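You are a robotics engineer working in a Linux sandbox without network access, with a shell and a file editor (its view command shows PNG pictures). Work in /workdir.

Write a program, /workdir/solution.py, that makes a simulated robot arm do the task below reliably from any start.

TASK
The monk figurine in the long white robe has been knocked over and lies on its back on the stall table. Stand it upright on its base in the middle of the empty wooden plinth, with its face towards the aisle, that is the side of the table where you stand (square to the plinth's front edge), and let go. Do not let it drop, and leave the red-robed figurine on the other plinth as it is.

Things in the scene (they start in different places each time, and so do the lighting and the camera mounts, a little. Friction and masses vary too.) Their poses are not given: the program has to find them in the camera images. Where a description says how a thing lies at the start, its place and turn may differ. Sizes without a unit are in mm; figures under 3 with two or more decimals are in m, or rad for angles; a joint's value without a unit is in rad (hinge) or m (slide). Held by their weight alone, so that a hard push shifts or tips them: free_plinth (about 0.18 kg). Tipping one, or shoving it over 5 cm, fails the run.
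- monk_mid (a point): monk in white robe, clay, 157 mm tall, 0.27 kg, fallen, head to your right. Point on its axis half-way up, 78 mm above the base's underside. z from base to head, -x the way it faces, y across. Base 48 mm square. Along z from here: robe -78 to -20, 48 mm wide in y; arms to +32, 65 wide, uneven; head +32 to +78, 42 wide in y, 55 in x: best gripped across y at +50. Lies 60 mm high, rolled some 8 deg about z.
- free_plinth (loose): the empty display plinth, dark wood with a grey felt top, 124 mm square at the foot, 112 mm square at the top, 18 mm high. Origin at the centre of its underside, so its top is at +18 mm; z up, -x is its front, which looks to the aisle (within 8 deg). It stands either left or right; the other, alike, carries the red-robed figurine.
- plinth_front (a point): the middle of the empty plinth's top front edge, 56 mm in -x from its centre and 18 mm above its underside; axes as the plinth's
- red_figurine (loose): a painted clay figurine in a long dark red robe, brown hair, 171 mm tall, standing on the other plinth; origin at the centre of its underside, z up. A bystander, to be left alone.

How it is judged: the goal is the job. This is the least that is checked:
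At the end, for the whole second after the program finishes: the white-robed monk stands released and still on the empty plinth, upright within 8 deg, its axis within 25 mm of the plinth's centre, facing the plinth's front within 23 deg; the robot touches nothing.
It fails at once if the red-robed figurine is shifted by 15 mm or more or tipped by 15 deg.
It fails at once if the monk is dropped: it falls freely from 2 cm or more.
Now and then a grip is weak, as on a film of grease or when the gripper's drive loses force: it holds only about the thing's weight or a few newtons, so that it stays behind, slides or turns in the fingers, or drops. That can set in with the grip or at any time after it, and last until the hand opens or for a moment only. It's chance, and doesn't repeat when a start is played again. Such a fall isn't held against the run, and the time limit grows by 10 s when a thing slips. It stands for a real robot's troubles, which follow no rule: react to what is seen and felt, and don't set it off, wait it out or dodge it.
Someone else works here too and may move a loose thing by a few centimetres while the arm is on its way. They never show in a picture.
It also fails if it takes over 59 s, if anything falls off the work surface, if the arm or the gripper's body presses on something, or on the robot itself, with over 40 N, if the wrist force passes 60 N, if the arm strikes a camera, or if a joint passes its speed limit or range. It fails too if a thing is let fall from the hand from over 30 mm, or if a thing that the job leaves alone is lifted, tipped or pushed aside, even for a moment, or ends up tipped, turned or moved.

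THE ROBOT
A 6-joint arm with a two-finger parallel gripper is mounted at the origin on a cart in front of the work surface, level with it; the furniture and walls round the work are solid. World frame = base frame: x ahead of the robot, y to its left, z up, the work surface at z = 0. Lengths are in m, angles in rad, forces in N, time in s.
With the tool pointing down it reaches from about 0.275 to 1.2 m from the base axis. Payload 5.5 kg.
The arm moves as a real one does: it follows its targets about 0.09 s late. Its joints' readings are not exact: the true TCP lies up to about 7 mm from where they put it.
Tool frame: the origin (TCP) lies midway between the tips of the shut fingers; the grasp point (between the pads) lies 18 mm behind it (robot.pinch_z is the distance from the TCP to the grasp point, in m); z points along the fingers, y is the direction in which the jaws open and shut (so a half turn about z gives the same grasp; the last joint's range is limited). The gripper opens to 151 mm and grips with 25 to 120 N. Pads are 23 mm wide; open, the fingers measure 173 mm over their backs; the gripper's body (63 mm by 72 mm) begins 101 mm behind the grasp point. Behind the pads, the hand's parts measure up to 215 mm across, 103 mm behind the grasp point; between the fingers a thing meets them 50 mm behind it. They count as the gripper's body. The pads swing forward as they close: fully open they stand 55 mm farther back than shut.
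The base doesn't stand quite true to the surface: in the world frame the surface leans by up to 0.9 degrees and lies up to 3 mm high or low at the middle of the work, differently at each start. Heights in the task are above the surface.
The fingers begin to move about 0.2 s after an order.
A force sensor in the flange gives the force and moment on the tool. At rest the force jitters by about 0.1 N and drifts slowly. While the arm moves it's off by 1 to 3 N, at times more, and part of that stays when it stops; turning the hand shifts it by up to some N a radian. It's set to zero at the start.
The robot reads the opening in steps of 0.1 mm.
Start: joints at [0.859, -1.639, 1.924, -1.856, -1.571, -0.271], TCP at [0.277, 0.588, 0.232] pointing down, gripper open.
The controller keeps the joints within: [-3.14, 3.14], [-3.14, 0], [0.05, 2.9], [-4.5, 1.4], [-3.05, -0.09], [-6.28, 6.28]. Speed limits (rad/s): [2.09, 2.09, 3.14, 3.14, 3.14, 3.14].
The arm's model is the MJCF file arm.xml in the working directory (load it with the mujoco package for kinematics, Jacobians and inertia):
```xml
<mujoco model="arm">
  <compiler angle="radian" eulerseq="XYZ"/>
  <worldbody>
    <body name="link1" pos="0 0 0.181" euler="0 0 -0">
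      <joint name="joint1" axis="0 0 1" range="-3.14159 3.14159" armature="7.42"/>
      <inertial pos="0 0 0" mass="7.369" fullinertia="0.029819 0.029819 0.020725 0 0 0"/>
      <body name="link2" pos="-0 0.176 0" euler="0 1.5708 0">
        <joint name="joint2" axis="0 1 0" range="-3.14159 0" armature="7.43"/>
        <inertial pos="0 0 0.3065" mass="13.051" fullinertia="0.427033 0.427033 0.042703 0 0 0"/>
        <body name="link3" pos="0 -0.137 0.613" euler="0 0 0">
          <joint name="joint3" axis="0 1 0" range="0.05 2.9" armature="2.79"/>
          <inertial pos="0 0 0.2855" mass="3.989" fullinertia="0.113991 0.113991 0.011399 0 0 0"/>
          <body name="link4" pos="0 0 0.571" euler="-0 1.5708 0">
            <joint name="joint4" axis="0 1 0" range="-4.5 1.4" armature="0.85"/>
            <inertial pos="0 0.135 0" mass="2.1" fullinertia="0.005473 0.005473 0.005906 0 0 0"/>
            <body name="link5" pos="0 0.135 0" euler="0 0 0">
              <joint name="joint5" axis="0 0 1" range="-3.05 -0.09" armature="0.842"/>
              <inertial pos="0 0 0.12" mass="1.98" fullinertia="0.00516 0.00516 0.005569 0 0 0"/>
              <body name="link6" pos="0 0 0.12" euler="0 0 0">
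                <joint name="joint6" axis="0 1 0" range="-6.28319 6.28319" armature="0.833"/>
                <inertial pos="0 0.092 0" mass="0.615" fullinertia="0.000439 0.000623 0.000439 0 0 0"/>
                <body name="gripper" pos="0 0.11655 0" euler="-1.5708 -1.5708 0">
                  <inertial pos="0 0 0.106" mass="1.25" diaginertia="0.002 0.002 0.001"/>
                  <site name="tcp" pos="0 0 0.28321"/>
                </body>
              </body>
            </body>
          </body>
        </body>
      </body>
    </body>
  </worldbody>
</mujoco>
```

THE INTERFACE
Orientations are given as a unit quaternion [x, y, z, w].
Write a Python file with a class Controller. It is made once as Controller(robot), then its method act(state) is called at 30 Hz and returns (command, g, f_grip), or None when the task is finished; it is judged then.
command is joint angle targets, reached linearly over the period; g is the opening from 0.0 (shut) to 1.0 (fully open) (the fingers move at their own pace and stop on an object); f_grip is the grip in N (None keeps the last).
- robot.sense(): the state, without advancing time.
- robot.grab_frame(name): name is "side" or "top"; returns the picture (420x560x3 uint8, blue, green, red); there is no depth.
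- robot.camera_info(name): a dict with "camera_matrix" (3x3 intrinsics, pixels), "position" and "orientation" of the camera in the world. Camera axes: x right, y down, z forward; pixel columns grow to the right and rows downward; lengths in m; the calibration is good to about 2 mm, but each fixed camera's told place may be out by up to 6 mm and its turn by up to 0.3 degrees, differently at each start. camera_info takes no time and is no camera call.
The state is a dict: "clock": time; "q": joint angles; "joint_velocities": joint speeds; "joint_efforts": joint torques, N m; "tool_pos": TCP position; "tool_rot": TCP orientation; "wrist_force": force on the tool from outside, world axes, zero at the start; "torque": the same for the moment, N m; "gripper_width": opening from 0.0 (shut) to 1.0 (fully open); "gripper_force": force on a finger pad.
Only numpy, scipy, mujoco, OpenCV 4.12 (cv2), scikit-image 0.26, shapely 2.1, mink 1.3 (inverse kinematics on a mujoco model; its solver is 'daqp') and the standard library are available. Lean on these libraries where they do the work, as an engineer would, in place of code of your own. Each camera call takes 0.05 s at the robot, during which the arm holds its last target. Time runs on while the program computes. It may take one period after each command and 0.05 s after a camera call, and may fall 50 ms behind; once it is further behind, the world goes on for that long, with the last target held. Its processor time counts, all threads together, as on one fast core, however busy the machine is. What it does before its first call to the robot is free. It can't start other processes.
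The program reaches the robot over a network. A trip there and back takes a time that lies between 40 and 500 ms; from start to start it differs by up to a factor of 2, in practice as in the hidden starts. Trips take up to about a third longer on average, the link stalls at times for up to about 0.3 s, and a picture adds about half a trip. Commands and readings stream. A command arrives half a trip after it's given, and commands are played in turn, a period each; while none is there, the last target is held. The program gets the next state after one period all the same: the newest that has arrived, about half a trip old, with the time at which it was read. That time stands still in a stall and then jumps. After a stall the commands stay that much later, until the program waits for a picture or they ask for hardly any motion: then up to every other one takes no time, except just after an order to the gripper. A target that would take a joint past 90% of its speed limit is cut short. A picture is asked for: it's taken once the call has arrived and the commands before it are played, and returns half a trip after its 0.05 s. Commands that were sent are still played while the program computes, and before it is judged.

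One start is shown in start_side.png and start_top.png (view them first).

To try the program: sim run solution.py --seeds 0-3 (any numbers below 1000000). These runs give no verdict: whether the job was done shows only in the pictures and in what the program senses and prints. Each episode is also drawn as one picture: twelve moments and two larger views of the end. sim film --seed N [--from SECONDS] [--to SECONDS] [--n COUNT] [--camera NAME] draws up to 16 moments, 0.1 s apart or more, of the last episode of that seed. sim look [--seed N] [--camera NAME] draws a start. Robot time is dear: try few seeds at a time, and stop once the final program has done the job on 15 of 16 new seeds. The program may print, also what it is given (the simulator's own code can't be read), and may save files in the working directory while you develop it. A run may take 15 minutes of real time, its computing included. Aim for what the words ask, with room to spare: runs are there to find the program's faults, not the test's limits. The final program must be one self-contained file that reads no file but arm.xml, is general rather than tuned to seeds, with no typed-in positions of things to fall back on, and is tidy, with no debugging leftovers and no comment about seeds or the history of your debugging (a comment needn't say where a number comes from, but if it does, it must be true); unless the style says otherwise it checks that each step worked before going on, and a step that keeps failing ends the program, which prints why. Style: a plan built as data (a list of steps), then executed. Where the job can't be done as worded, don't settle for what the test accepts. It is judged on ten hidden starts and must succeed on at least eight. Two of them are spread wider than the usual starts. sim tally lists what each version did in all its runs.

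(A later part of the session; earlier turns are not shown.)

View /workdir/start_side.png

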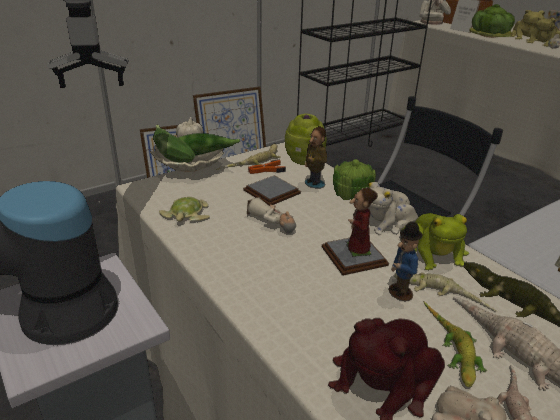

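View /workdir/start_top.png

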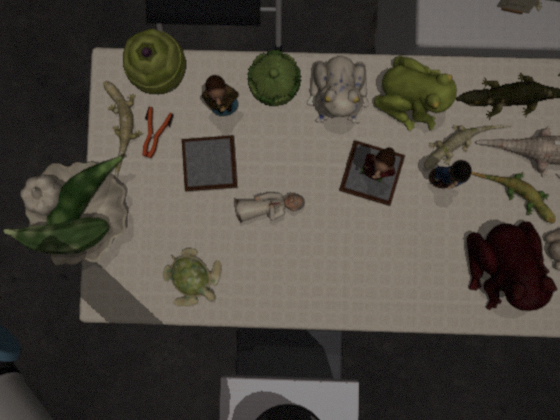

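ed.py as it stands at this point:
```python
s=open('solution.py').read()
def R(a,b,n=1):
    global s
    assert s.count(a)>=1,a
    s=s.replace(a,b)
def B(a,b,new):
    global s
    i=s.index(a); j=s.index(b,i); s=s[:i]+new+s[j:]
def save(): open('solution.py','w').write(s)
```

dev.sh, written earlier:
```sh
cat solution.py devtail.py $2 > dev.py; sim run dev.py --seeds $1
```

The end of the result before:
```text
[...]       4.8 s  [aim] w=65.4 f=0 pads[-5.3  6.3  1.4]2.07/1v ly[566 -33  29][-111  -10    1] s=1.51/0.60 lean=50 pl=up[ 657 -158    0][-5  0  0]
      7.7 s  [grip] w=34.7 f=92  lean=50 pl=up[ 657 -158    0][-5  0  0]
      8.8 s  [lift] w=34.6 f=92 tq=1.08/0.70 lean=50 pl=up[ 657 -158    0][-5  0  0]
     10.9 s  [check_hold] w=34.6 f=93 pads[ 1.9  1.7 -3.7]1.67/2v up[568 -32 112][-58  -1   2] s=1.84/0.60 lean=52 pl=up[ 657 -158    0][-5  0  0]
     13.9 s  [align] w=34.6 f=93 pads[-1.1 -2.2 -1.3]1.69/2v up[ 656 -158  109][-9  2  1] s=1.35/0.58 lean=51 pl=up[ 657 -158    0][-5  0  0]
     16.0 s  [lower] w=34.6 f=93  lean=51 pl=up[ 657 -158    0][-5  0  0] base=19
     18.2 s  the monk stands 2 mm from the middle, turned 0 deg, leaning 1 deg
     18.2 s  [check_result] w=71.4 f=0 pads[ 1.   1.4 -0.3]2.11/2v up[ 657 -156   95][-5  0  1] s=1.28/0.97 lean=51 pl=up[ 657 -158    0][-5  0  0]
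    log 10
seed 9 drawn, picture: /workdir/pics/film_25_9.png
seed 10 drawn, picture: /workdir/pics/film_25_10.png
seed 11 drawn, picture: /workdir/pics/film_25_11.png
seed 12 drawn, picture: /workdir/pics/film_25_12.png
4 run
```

```bash
cd /workdir; python lg.py t 13 11.3 13.4 2 | cut -c1-150; python lg.py t 12 12.4 15.5 3; python lg.py s 12
cat > e.py <<'E'
from ed import *
R("if not is_upright(self.monk) and felt @ expected < 0.6 * expected @ expected:","if not is_upright(self.monk) and np.linalg.norm(expected) > 0.3 and felt @ expected < 0.8 * expected @ expected:")
save()
E
python e.py
cat > topple.py <<'E'

_C2=Controller
class Controller(_C2):
    first=True
    def make_plan(s):
        p=super().make_plan()
        if s.first and s.stopover is None: return PICK+[Step('erect'),Step('topple')]
        return p
    def topple(s):
        s.first=False
        m=s.held_monk; rng=np.random.default_rng(int(abs(m.p[1])*1e6)); 
        for _ in range(200):
            a=DIRS[rng.integers(len(DIRS))]*DEG; yaw=rng.uniform(-.5,.7)
            R=turn(UP,yaw)@m.R; d=R@np.array([np.cos(a),np.sin(a),0]); d[2]=0
            g=resting(turn(unit(np.cross(UP,d)),24*DEG)@R,m.p+rng.uniform(-.03,.03,3),.012)
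            land=np.array([[*(g.p[:2]+d[:2]*t),.06,.04] for t in(0,.05,.1,.13)])
            if s.planner.clearance(land)<0.005 or land[-1,0]<.33: continue
            path=s.planner.carry(s.q,s.grasp,g)
            if path is not None: break
        s.say(f'TOPPLE {a/DEG:.0f}')
        yield from s.move(path,.3); yield from s.lower(); yield from s.release()
        raise StepFailed('injected')
DIRS=[90,270,180]
E
sh dev.sh 20-23 topple.py
```

View /workdir/a.png

```text
import 0.9616310596466064
lift 11.32 [415.3  35.3  51.2] [415.3  35.3  51.1] [-0.2 -0.4 -3.2] [-3.28  0.89  0.03] 34.8 92
erect 11.39 [415.3  35.3  51.3] [415.2  35.3  51.1] [-0.1 -0.5 -3.1] [-3.28  0.89  0.02] 34.8 92
erect 11.46 [415.4  35.3  51.6] [415.2  35.3  51.1] [-0.1 -0.4 -3. ] [-3.27  0.89  0.03] 34.8 92
erect 11.53 [415.8  35.   53.2] [415.2  35.3  51.1] [-0.4 -0.6 -2.8] [-3.27  0.89  0.04] 34.8 92
erect 11.59 [416.7  34.4  57.1] [415.2  35.3  51.1] [-0.5 -0.4 -3.4] [-3.28  0.89  0.04] 34.8 92
erect 11.64 [418.3  33.6  64. ] [415.2  35.4  51.1] [-0.5 -0.4 -3.1] [-3.3   0.9   0.03] 34.8 92
erect 11.71 [420.6  32.8  74. ] [415.2  35.3  51.3] [-0.7 -0.7 -4. ] [-3.39  0.93  0.04] 34.8 92
erect 11.79 [423.2  32.6  85.4] [415.4  35.2  52.4] [-1.  -0.5 -5. ] [-3.53  0.99  0.07] 34.8 92
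erect 11.85 [425.5  33.   96.4] [415.9  34.8  54.6] [ 0.   0.6 -1.5] [-2.9   0.73  0.01] 34.8 92
erect 11.92 [427.5  33.9 106.9] [416.8  34.2  58.5] [-1.1 -1.9 -5.9] [-3.57  0.98  0.05] 34.8 92
erect 11.99 [429.2  35.2 115.9] [418.6  33.2  66.5] [-0.1 -2.3 -4. ] [-3.37  0.86 -0.02] 34.8 92
erect 12.06 [430.6  36.8 123.6] [420.9  32.3  76.5] [ 0.1 -1.8 -3.1] [-2.74  0.65 -0.07] 34.8 92
erect 12.11 [431.8  38.7 130.2] [422.9  32.1  84.9] [-1.9  2.8  3.2] [-0.78  0.43  0.29] 34.4 89
erect 12.12 [432.8  40.6 135.8] [423.2  32.2  86.3] [ 1.4  1.6 -4.4] [-2.08  0.33 -0.25] 33.0 95
erect 12.26 [433.6  42.8 140.5] [427.7  34.  109. ] [ 0.2  0.5 -1.2] [-1.26  0.58 -0.02] 32.8 94
erect 12.32 [434.2  45.  144.5] [429.3  35.5 117. ] [-0.3  7.5  2. ] [-0.17  0.57  0.12] 32.8 94
erect 12.38 [434.8  47.4 147.8] [429.8  36.5 119.8] [ 0.5 -1.5 -3.7] [-1.54  0.69 -0.14] 32.8 94
erect 12.46 [435.2  49.9 150.4] [430.3  37.1 123.9] [-0.5  0.7 -2.8] [-1.1   0.75 -0.1 ] 32.8 94
erect 12.53 [435.4  52.6 152.5] [431.5  38.6 130.5] [-0.1  2.1 -2. ] [-0.48  0.76 -0.04] 32.8 94
erect 12.59 [435.5  55.5 154.1] [432.4  40.4 135.3] [-0.2  3.  -2.1] [-0.16  0.82 -0.03] 32.8 94
erect 12.65 [435.5  58.3 154.9] [433.1  42.4 139.5] [-0.3  3.2 -2.1] [ 0.09  0.91 -0.03] 32.8 94
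erect 12.72 [435.5  60.8 154.6] [433.9  45.  144. ] [-1.1  2.6 -2.8] [ 0.38  1.01 -0.03] 32.8 94
erect 12.79 [435.4  62.8 154.3] [434.4  47.4 147.3] [-1.2  3.1 -3.4] [ 0.62  1.12 -0.05] 32.8 94
erect 12.86 [435.2  64.2 154.3] [434.8  49.9 149.9] [-0.5  3.3 -2. ] [ 0.84  1.21 -0.03] 32.8 94
erect 12.93 [435.1  64.9 154.4] [435.1  52.6 152. ] [-0.6  3.4 -2.4] [ 1.07  1.33 -0.04] 32.8 94
erect 12.99 [435.   65.  154.4] [435.3  55.4 153.5] [-1.1  3.6 -2.1] [ 1.32  1.45 -0.03] 32.8 94
check_hold 13.05 [435.   65.  154.4] [435.3  57.9 154.1] [-1.8  4.8 -2.5] [ 1.55  1.6  -0.02] 32.8 94
check_hold 13.11 [435.   65.  154.4] [435.3  60.2 154. ] [-2.1  4.8 -3.5] [ 1.8   1.74 -0.01] 32.8 94
check_hold 13.18 [435.   65.  154.4] [434.9  62.7 153.5] [-2.8  4.6 -4.2] [ 2.    1.95 -0.02] 32.8 94
check_hold 13.26 [435.   65.  154.4] [434.6  64.3 153.3] [-2.1  4.3 -4.6] [ 2.05  2.04 -0.05] 32.8 94
check_hold 13.33 [435.   65.  154.4] [434.4  65.1 153.4] [-2.3  4.2 -4.1] [ 2.    1.99 -0.06] 32.8 94
check_hold 13.39 [435.   65.  154.4] [434.5  65.2 153.6] [-2.4  3.9 -3.9] [ 1.95  1.94 -0.07] 32.8 94
import 0.8691864013671875
carry 12.69 [444.  -42.9 154.7] [443.7 -42.8 154.2] [ 1.5 -3.5 -2.5] [ 2.33  1.65 -0.13] 34.4 93
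carry 12.78 [445.  -41.8 154.7] [443.7 -42.8 154.2] [ 1.3 -3.6 -2.1] [ 2.33  1.65 -0.12] 34.4 93
carry 12.89 [449.7 -36.7 154.7] [443.7 -42.8 154.2] [ 1.4 -3.6 -2.2] [ 2.33  1.66 -0.12] 34.4 93
carry 12.96 [459.7 -26.  155. ] [443.7 -42.8 154.2] [ 1.5 -3.6 -2. ] [ 2.31  1.66 -0.14] 34.4 93
carry 12.96 [473.3 -11.3 155.3] [443.7 -42.8 154.2] [ 1.5 -3.6 -2. ] [ 2.31  1.66 -0.14] 34.4 93
carry 13.19 [487.8   4.5 155.6] [448.8 -37.3 154.3] [ 1.6 -2.9 -2. ] [ 2.41  1.63 -0.02] 34.4 93
carry 13.28 [502.4  20.4 155.9] [451.5 -34.4 154.3] [ 0.8 -4.9 -2.6] [ 2.02  1.93 -0.37] 34.4 93
carry 13.39 [516.9  36.4 156.2] [462.5 -22.7 154.6] [ 1.  -4.  -1.8] [ 2.11  1.94 -0.2 ] 32.3 96
carry 13.49 [531.3  52.4 156.5] [476.1  -7.9 154.8] [ 1.9 -3.6 -1.8] [ 2.02  2.06 -0.14] 32.3 96
carry 13.59 [545.7  68.4 156.8] [490.6   7.9 155.1] [ 2.  -4.8 -2.2] [ 1.86  2.2  -0.12] 32.3 96
carry 13.68 [560.   84.5 157.1] [503.9  22.5 155.4] [ 1.5 -3.7 -2.2] [ 1.71  2.32 -0.13] 32.3 96
carry 13.8 [574.3 100.6 157.5] [520.8  41.1 155.7] [ 2.2 -4.4 -2.9] [ 1.49  2.48 -0.12] 32.3 96
carry 13.89 [588.5 116.8 157.8] [534.   55.8 156. ] [ 2.9 -3.  -3.1] [ 1.31  2.57 -0.13] 32.3 96
carry 13.99 [602.7 133.  158.1] [548.3  71.8 156.3] [ 2.  -3.2 -2.3] [ 1.11  2.66 -0.12] 32.3 96
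carry 14.07 [616.8 149.3 158.4] [560.3  85.2 156.5] [ 2.  -4.7 -2.6] [ 0.92  2.73 -0.11] 32.3 96
carry 14.19 [630.  164.4 158.7] [576.9 104.1 156.9] [ 3.1 -4.5 -2.4] [ 0.67  2.81 -0.12] 32.3 96
carry 14.29 [639.5 175.5 158.9] [591.1 120.2 157.2] [ 2.9 -3.1 -1.8] [ 0.44  2.84 -0.11] 32.3 96
carry 14.39 [644.  180.8 159. ] [605.3 136.5 157.6] [ 2.5 -3.3 -2.3] [ 0.24  2.88 -0.11] 32.3 96
carry 14.48 [645.  181.9 159. ] [618.2 151.2 157.9] [ 4.1 -3.6 -2.8] [ 0.07  2.85 -0.09] 32.3 96
align 14.59 [645.  181.9 159. ] [631.7 166.7 158.2] [ 5.6 -2.9 -2.7] [-0.08  2.73 -0.04] 32.3 96
align 14.69 [645.  181.9 159. ] [640.2 176.4 158.5] [ 5.4 -2.  -2.5] [-0.19  2.66 -0.02] 32.3 96
align 14.78 [645.  181.9 159. ] [643.7 180.5 158.6] [ 4.9 -2.5 -3. ] [-0.31  2.72 -0.07] 32.3 96
align 14.88 [645.  181.9 159. ] [644.7 181.7 158.5] [ 4.8 -3.2 -2.4] [-0.37  2.83 -0.1 ] 32.3 96
import 0.9388949871063232
seed 20: ran (57.38 s, 18.93 s of it while the program computed)
  peaks (forces smoothed over 0.04 s; joint_speed as a share of its limit): {'wrist_N': 9.72, 'joint_speed': 0.55}; upsets: ['white_monk was moved 26 mm at 2.8 s']
  printed:
      0.5 s  [survey] w=151.0 f=0 ly[534 -24  22][-82 -13   3] s=1.40/1.00 pl=up[ 572 -200    0][1 0 0]
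      4.3 s  [aim] w=65.7 f=0 pads[-4.  -5.5 -4.6]1.91/2v ly[511  -7  22][-82 -13   3] s=0.76/0.99 lean=45 pl=up[ 571 -200    0][1 0 0]
      4.3 s  aim failed: the monk is not where it was
      9.2 s  [locate] w=65.7 f=0 pads[ 0.   0.3 -0.3]1.91/2v ly[516  -3  25][ 91 175   1] s=0.65/0.97 up[ 544 -157   87][119   1   1] s=1.36/0.44 ly[512  -8  22][-83 -13   4] s=1.42/1.00 up[650 209  74][136   1   1] s=0.65/1.00 lean=45 pl=up[ 572 -200    0][1 0 0]
     14.7 s  [aim] w=65.7 f=0 pads[-0.1  0.3 -0.3]1.99/2v ly[514  -7  22][-84 -13   4] s=0.65/0.89 lean=50 pl=up[ 572 -200    0][0 0 0]
     14.7 s  aim failed: the monk is not where it was
     19.4 s  [locate] w=65.7 f=0 pads[0.1 0.  0.1]1.99/2v ly[586 126  31][-106  170    2] s=0.59/1.00 up[550  97 111][166   1  -1] s=0.74/1.00 ly[512  -8  22][-83 -13   4] s=1.37/1.00 up[645 200  76][103  -1   1] s=0.65/1.00 lean=50 pl=up[ 572 -200    0][1 0 0]
     24.9 s  [aim] w=65.7 f=0 pads[-0.   0.2 -1.1]1.99/2v ly[514  -8  22][-84 -13   4] s=0.64/0.89 lean=50 pl=up[ 572 -200    0][1 0 0]
     24.9 s  aim failed: the monk is not where it was
     29.6 s  [locate] w=65.7 f=0 pads[-0.1  0.2  0.2]1.99/2v ly[587 126  30][-106  167    3] s=0.64/1.00 up[550 100 110][169   1  -1] s=0.69/1.00 ly[512  -8  22][-83 -11   4] s=1.39/1.00 up[646 201  76][101   0   1] s=0.68/1.00 lean=50 pl=up[ 572 -200    0][1 0 0]
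     35.3 s  [aim] w=65.6 f=0 pads[-0.  -0.1  0.6]1.97/2v ly[514  -8  22][-84 -11   4] s=0.68/0.88 lean=50 pl=up[ 572 -200    0][1 0 0]
     35.3 s  aim failed: the monk is not where it was
     40.2 s  [locate] w=65.6 f=0 pads[ 0.1 -0.3  0.1]1.99/2v ly[585 128  27][-107 -159    4] s=0.61/1.00 up[550 103 106][148   0   0] s=0.62/1.00 ly[513  -8  22][-83 -13   4] s=1.38/1.00 up[ 647 -230   80][179  -2   1] s=0.66/1.00 lean=50 pl=up[ 572 -200    0][1 0 0]
     45.5 s  [aim] w=65.7 f=0 pads[-0.1  0.1 -0.1]1.99/2v ly[513  -8  22][-85 -13   4] s=0.65/0.89 lean=50 pl=up[ 572 -199    0][1 0 0]
     45.5 s  aim failed: the monk is not where it was
     50.4 s  [locate] w=65.7 f=0 pads[ 0.2 -0.1 -0. ]1.99/2v ly[580 128  28][-102 -172    1] s=0.61/1.00 up[550 106 105][151   0  -1] s=0.58/1.00 ly[512  -8  23][-84 -10   4] s=1.37/1.00 up[642 197  79][108   1   1] s=0.71/1.00 lean=50 pl=up[ 572 -200    0][1 0 0]
     55.7 s  [aim] w=65.4 f=0 pads[-0.4  0.2  0.3]1.98/2v ly[513  -8  23][-84 -10   4] s=0.66/0.88 lean=50 pl=up[ 571 -200    0][1 0 0]
     55.7 s  aim failed: the monk is not where it was
     55.7 s  giving up: too many failed steps
    log 14
seed 21: ran (59.31 s, 9.89 s of it while the program computed)
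  peaks (forces smoothed over 0.04 s; joint_speed as a share of its limit): {'wrist_N': 15.95, 'joint_speed': 0.55}
  printed:
      0.5 s  [survey] w=151.0 f=0 ly[462  92  31][-97  -9   3] s=1.33/1.00 pl=up[654  86   0][-7  0  0]
      4.6 s  [aim] w=65.3 f=0 pads[-0.  -4.4  2.1]1.31/1v ly[461  91  31][-98  -9   3] s=1.35/0.79 lean=50 pl=up[655  87   0][-6  0  0]
      7.6 s  [grip] w=39.7 f=86  lean=50 pl=up[655  87   0][-6  0  0]
      8.6 s  [lift] w=35.3 f=169 tq=0.90/0.67 lean=50 pl=up[655  87   0][-6  0  0]
     10.2 s  TOPPLE 90
     13.3 s  [lower] w=35.3 f=170  lean=50 pl=up[655  87   0][-6  0  0] base=-3
     13.9 s  topple failed: injected
     16.1 s  [locate] w=71.3 f=0 pads[ 3.6 10.1 -1.5]1.89/2v ly[429 166  31][  94 -168    1] s=1.30/0.97 up[613 122  84][-46  -2   0] s=0.69/1.00 lean=50 pl=up[654  86   0][-6  0  0]
     16.1 s  no room to stand the monk up from here: moving it first
     19.7 s  [aim] w=64.6 f=0 pads[-1.   1.3  2.4]2.39/1v ly[430 165  31][  94 -168    1] s=1.19/0.53 lean=-15 pl=up[654  86   0][-6  0  0]
     22.7 s  [grip] w=33.3 f=91  lean=-15 pl=up[654  86   0][-6  0  0]
     23.8 s  [lift] w=33.2 f=92 tq=0.11/0.03 lean=-15 pl=up[654  86   0][-6  0  0]
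     26.1 s  [lower] w=33.2 f=93  lean=-15 pl=up[654  86   0][-6  0  0] base=5
     32.3 s  [locate] w=70.6 f=0 pads[ 0.9 -1.5 -2.4]2.33/1v ly[441 102  32][  91 -162    1] s=1.38/0.58 up[613 120  95][-48  -1   0] s=0.71/1.00 ly[439 101  33][  90 -166    1] s=1.31/1.00 up[679 110  93][-142    0    0] s=0.81/1.00 lean=-15 pl=up[655  86   0][-6  0  0]
     37.0 s  [aim] w=65.0 f=0 pads[-0.3  1.5  1.4]1.69/2v ly[439 101  33][  89 -166    1] s=1.30/1.00 lean=50 pl=up[655  86   0][-7  0  0]
     40.0 s  [grip] w=32.8 f=92  lean=50 pl=up[655  86   0][-7  0  0]
     41.0 s  [lift] w=32.6 f=93 tq=0.97/0.69 lean=50 pl=up[655  86   0][-7  0  0]
     43.4 s  [check_hold] w=32.6 f=93 pads[-0.  -2.3  1.8]1.77/2v up[436 102 113][-38   0  -1] s=1.43/0.65 lean=51 pl=up[654  86   0][-7  0  0]
     46.5 s  [align] w=32.6 f=93 pads[-0.3  2.4 -2.4]1.53/2v up[655  90 112][-6 -2 -1] s=1.22/0.72 lean=50 pl=up[655  86   0][-7  0  0]
     48.8 s  [lower] w=32.6 f=93  lean=50 pl=up[655  86   0][-7  0  0] base=18
     51.0 s  [check_result] w=71.0 f=0 pads[ 0.5 -0.1 -2.4]1.99/2v up[656  84  96][-6  0 -1] s=0.75/1.00 lean=50 pl=up[654  86   0][-6  0  0]
     51.0 s  check_result failed: the monk is not standing where it was put
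     55.5 s  [locate] w=71.0 f=0 pads[ 0.3 -0.  -0.6]2.02/2v ly[706 -31  37][57 84 -6] s=0.91/0.85 up[675 109  95][-148    3    2] s=1.00/1.00 ly[766 259  26][ -95 -169    4] s=0.78/1.00 up[656  84  95][-6  0  0] s=1.18/1.00 lean=50 pl=up[654  86   0][-6  0  0]
    log 15
seed 22: stopped at 59.00 s: out of time (59.0 s, 13.47 s of it while the program computed)
  peaks (forces smoothed over 0.04 s; joint_speed as a share of its limit): {'wrist_N': 17.08, 'joint_speed': 0.55}
  printed:
      0.5 s  [survey] w=151.0 f=0 ly[454  52  26][-89 -12   1] s=1.45/1.00 pl=up[ 558 -213    0][3 0 0]
      4.7 s  [aim] w=65.6 f=0 pads[-3.7 -0.4 -2.2]2.03/1v ly[454  51  26][-89 -12   1] s=1.44/0.80 lean=50 pl=up[ 557 -213    0][3 0 0]
      7.8 s  [grip] w=34.5 f=92  lean=50 pl=up[ 557 -213    0][3 0 0]
      8.9 s  [lift] w=34.5 f=92 tq=0.83/0.70 lean=50 pl=up[ 557 -213    0][3 0 0]
     10.4 s  TOPPLE 90
     13.0 s  [lower] w=34.5 f=93  lean=50 pl=up[ 557 -213    0][3 0 0] base=2
     13.6 s  topple failed: injected
     15.9 s  [locate] w=71.6 f=0 pads[0.4 0.3 0.2]2.23/2v ly[499 110  26][ 41 -91  -6] s=1.26/1.00 up[610 158  91][-4 -3  1] s=0.88/1.00 lean=50 pl=up[ 558 -213    0][3 0 0]
     15.9 s  plan failed: no grasp has a clear path
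     19.2 s  [locate] w=71.6 f=0 pads[-0.   0.5 -0.1]2.23/2v ly[499 110  26][ 42 -88  -5] s=1.27/1.00 up[507 127  83][-165    3    0] s=0.77/1.00 lean=50 pl=up[ 558 -213    0][3 0 0]
     19.2 s  plan failed: no grasp has a clear path
     22.3 s  [locate] w=71.6 f=0 pads[ 0.1 -0.3  0.1]2.22/2v ly[499 110  26][ 42 -88  -5] s=1.30/1.00 up[506 128  90][-169    3    0] s=0.80/1.00 lean=50 pl=up[ 558 -213    0][3 0 0]
     22.3 s  plan failed: no grasp has a clear path
     25.6 s  [locate] w=71.6 f=0 pads[ 0.  -0.   0.2]2.22/2v ly[497 111  21][ 42 -26  -5] s=1.31/1.00 up[508 129  82][-161    2   -1] s=0.75/1.00 lean=50 pl=up[ 558 -213    0][3 0 0]
     25.6 s  no room to stand the monk up from here: moving it first
     29.5 s  [aim] w=66.6 f=0 pads[-0.5  0.5  0.4]2.13/1v ly[495 112  21][ 42 -26  -5] s=1.19/0.63 lean=-0 pl=up[ 558 -213    0][3 0 0]
     32.5 s  [grip] w=42.0 f=91  lean=-0 pl=up[ 558 -213    0][3 0 0]
     33.5 s  [lift] w=41.7 f=93 tq=0.23/0.22 lean=-0 pl=up[ 558 -213    0][3 0 0]
     36.8 s  [lower] w=41.7 f=93  lean=-0 pl=up[ 558 -213    0][3 0 0] base=1
     39.5 s  [locate] w=72.5 f=0 pads[-0.2 -0.8 -2.2]2.26/1v ly[477 104  25][  90 -122   -6] s=1.28/0.79 up[608 157  85][26 -1 -2] s=0.85/1.00 lean=-0 pl=up[ 558 -213    0][3 0 0]
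     39.5 s  no room to stand the monk up from here: moving it first
     43.0 s  [aim] w=77.9 f=0 pads[ 0.1  2.5 -0.4]2.03/2v ly[478 104  25][  90 -122   -6] s=1.38/1.00 lean=30 pl=up[ 558 -213    0][3 0 0]
     46.0 s  [grip] w=40.1 f=86  lean=30 pl=up[ 558 -213    0][3 0 0]
     47.1 s  [lift] w=39.8 f=86 tq=0.67/0.57 lean=30 pl=up[ 558 -213    0][3 0 0]
     52.2 s  [lower] w=39.7 f=86  lean=30 pl=up[ 558 -213    0][3 0 0] base=2
     55.0 s  [locate] w=84.0 f=0 pads[ 1.2 -0.6  0. ]2.13/2v ly[480  51  26][ 90 -78  -2] s=1.21/1.00 up[487 105  79][69 -1 -1] s=0.76/1.00 lean=30 pl=up[ 558 -213    0][3 0 0]
     58.2 s  [aim] w=84.6 f=0 pads[ 0.2  1.4 -0.3]2.01/2v ly[480  50  26][ 89 -78  -2] s=1.29/1.00 lean=50 pl=up[ 558 -213    0][3 0 0]
    log 16
seed 23: ran (61.68 s, 6.89 s of it while the program computed)
  peaks (forces smoothed over 0.04 s; joint_speed as a share of its limit): {'wrist_N': 16.44, 'joint_speed': 0.55}; upsets: ['white_monk was moved 27 mm at 2.5 s']
  printed:
      0.4 s  [survey] w=151.0 f=0 ly[535 -34  29][-103  -11    2] s=1.26/1.00 pl=up[570 225   0][-6  0  0]
      0.4 s  no room to stand the monk up from here: moving it first
      3.8 s  [aim] w=65.5 f=0 pads[ 0.5  1.5 -2.3]2.40/1v ly[556 -17  29][-102  -11    2] s=1.38/0.43 lean=-15 pl=up[570 225   0][-6  0  0]
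      3.8 s  aim failed: the monk has moved by 27 mm
      3.8 s  no room to stand the monk up from here: moving it first
      6.0 s  [aim] w=65.5 f=0 pads[ 0.  -0.1 -0.7]2.39/1v ly[554 -18  29][-101  -11    2] s=1.32/0.57 lean=-15 pl=up[570 225   0][-6  0  0]
      9.1 s  [grip] w=35.1 f=91  lean=-15 pl=up[570 225   0][-6  0  0]
     10.2 s  [lift] w=35.0 f=92 tq=0.13/0.04 lean=-15 pl=up[570 225   0][-6  0  0]
     12.8 s  [lower] w=35.0 f=93  lean=-15 pl=up[570 225   0][-6  0  0] base=2
     15.7 s  [locate] w=71.6 f=0 pads[ 2.1 -1.8  0. ]2.36/1v ly[521  52  27][-92 -13   3] s=1.42/0.66 up[610 -86  75][-142    0    3] s=0.83/1.00 lean=-15 pl=up[570 225   0][-6  0  0]
     19.2 s  [aim] w=65.7 f=0 pads[-3.8  0.6 -2. ]1.81/1v ly[522  51  27][-90 -13   3] s=1.36/0.80 lean=50 pl=up[570 225   0][-6  0  0]
     22.1 s  [grip] w=35.0 f=91  lean=50 pl=up[570 225   0][-6  0  0]
     23.1 s  [lift] w=32.5 f=97 tq=0.95/0.67 lean=50 pl=up[570 225   0][-6  0  0]
     24.5 s  TOPPLE 90
     26.7 s  [lower] w=32.5 f=97  lean=50 pl=up[570 225   0][-6  0  0] base=4
     27.3 s  topple failed: injected
     29.4 s  [locate] w=71.7 f=0 pads[3.3 0.1 0.1]2.17/2v ly[599  72  26][  24 -133   -6] s=1.38/1.00 up[598 187  71][-142   -1   -1] s=0.89/0.90 lean=50 pl=up[569 225   0][-6  0  0]
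     29.4 s  no room to stand the monk up from here: moving it first
     33.0 s  [aim] w=72.4 f=0 pads[-0.2  0.2 -0.4]2.27/1v ly[600  73  26][  24 -133   -6] s=1.35/0.56 lean=-0 pl=up[570 225   0][-6  0  0]
     35.9 s  [grip] w=40.2 f=88  lean=-0 pl=up[570 225   0][-6  0  0]
     36.9 s  [lift] w=39.8 f=90 tq=0.30/0.23 lean=-0 pl=up[570 225   0][-6  0  0]
     39.7 s  [lower] w=39.8 f=90  lean=-0 pl=up[570 225   0][-6  0  0] base=5
     42.7 s  [locate] w=78.3 f=0 pads[-0.  -0.8 -1. ]2.44/1v ly[557  52  24][  89 -140   -4] s=1.17/0.81 up[614 -89  69][176   1   1] s=0.87/1.00 lean=-0 pl=up[570 225   0][-6  0  0]
     46.0 s  [aim] w=70.4 f=0 pads[-0.4  2.4  1.4]2.16/2v ly[559  52  24][  89 -140   -4] s=1.35/1.00 lean=45 pl=up[570 225   0][-6  0  0]
     49.0 s  [grip] w=40.3 f=86  lean=45 pl=up[570 225   0][-6  0  0]
     50.0 s  [lift] w=40.2 f=86 tq=0.98/0.69 lean=45 pl=up[570 225   0][-6  0  0]
     52.3 s  [check_hold] w=40.2 f=86 pads[-2.3 -2.8  0.5]2.05/2v up[556  50 114][-22   0  -1] s=1.58/0.74 lean=46 pl=up[569 225   0][-6  0  0]
     55.3 s  [align] w=40.2 f=86 pads[ 1.7  1.  -2.6]2.21/2v up[573 228 108][-8 -1 -2] s=1.54/0.78 lean=46 pl=up[570 225   0][-6  0  0]
     57.9 s  [lower] w=40.2 f=86  lean=46 pl=up[570 225   0][-6  0  0] base=15
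    log 17
     60.1 s  the monk stands 8 mm from the middle, turned 2 deg, leaning 1 deg
     60.1 s  [check_result] w=76.4 f=0 pads[-0.1 -2.6  1.1]2.21/2v up[566 218  94][-7 -1 -1] s=1.45/1.00 lean=46 pl=up[570 225   0][-6  0  0]
    log 18
seed 20 drawn, picture: /workdir/pics/film_29_20.png
seed 21 drawn, picture: /workdir/pics/film_29_21.png
seed 22 drawn, picture: /workdir/pics/film_29_22.png
seed 23 drawn, picture: /workdir/pics/film_29_23.png
4 run
```

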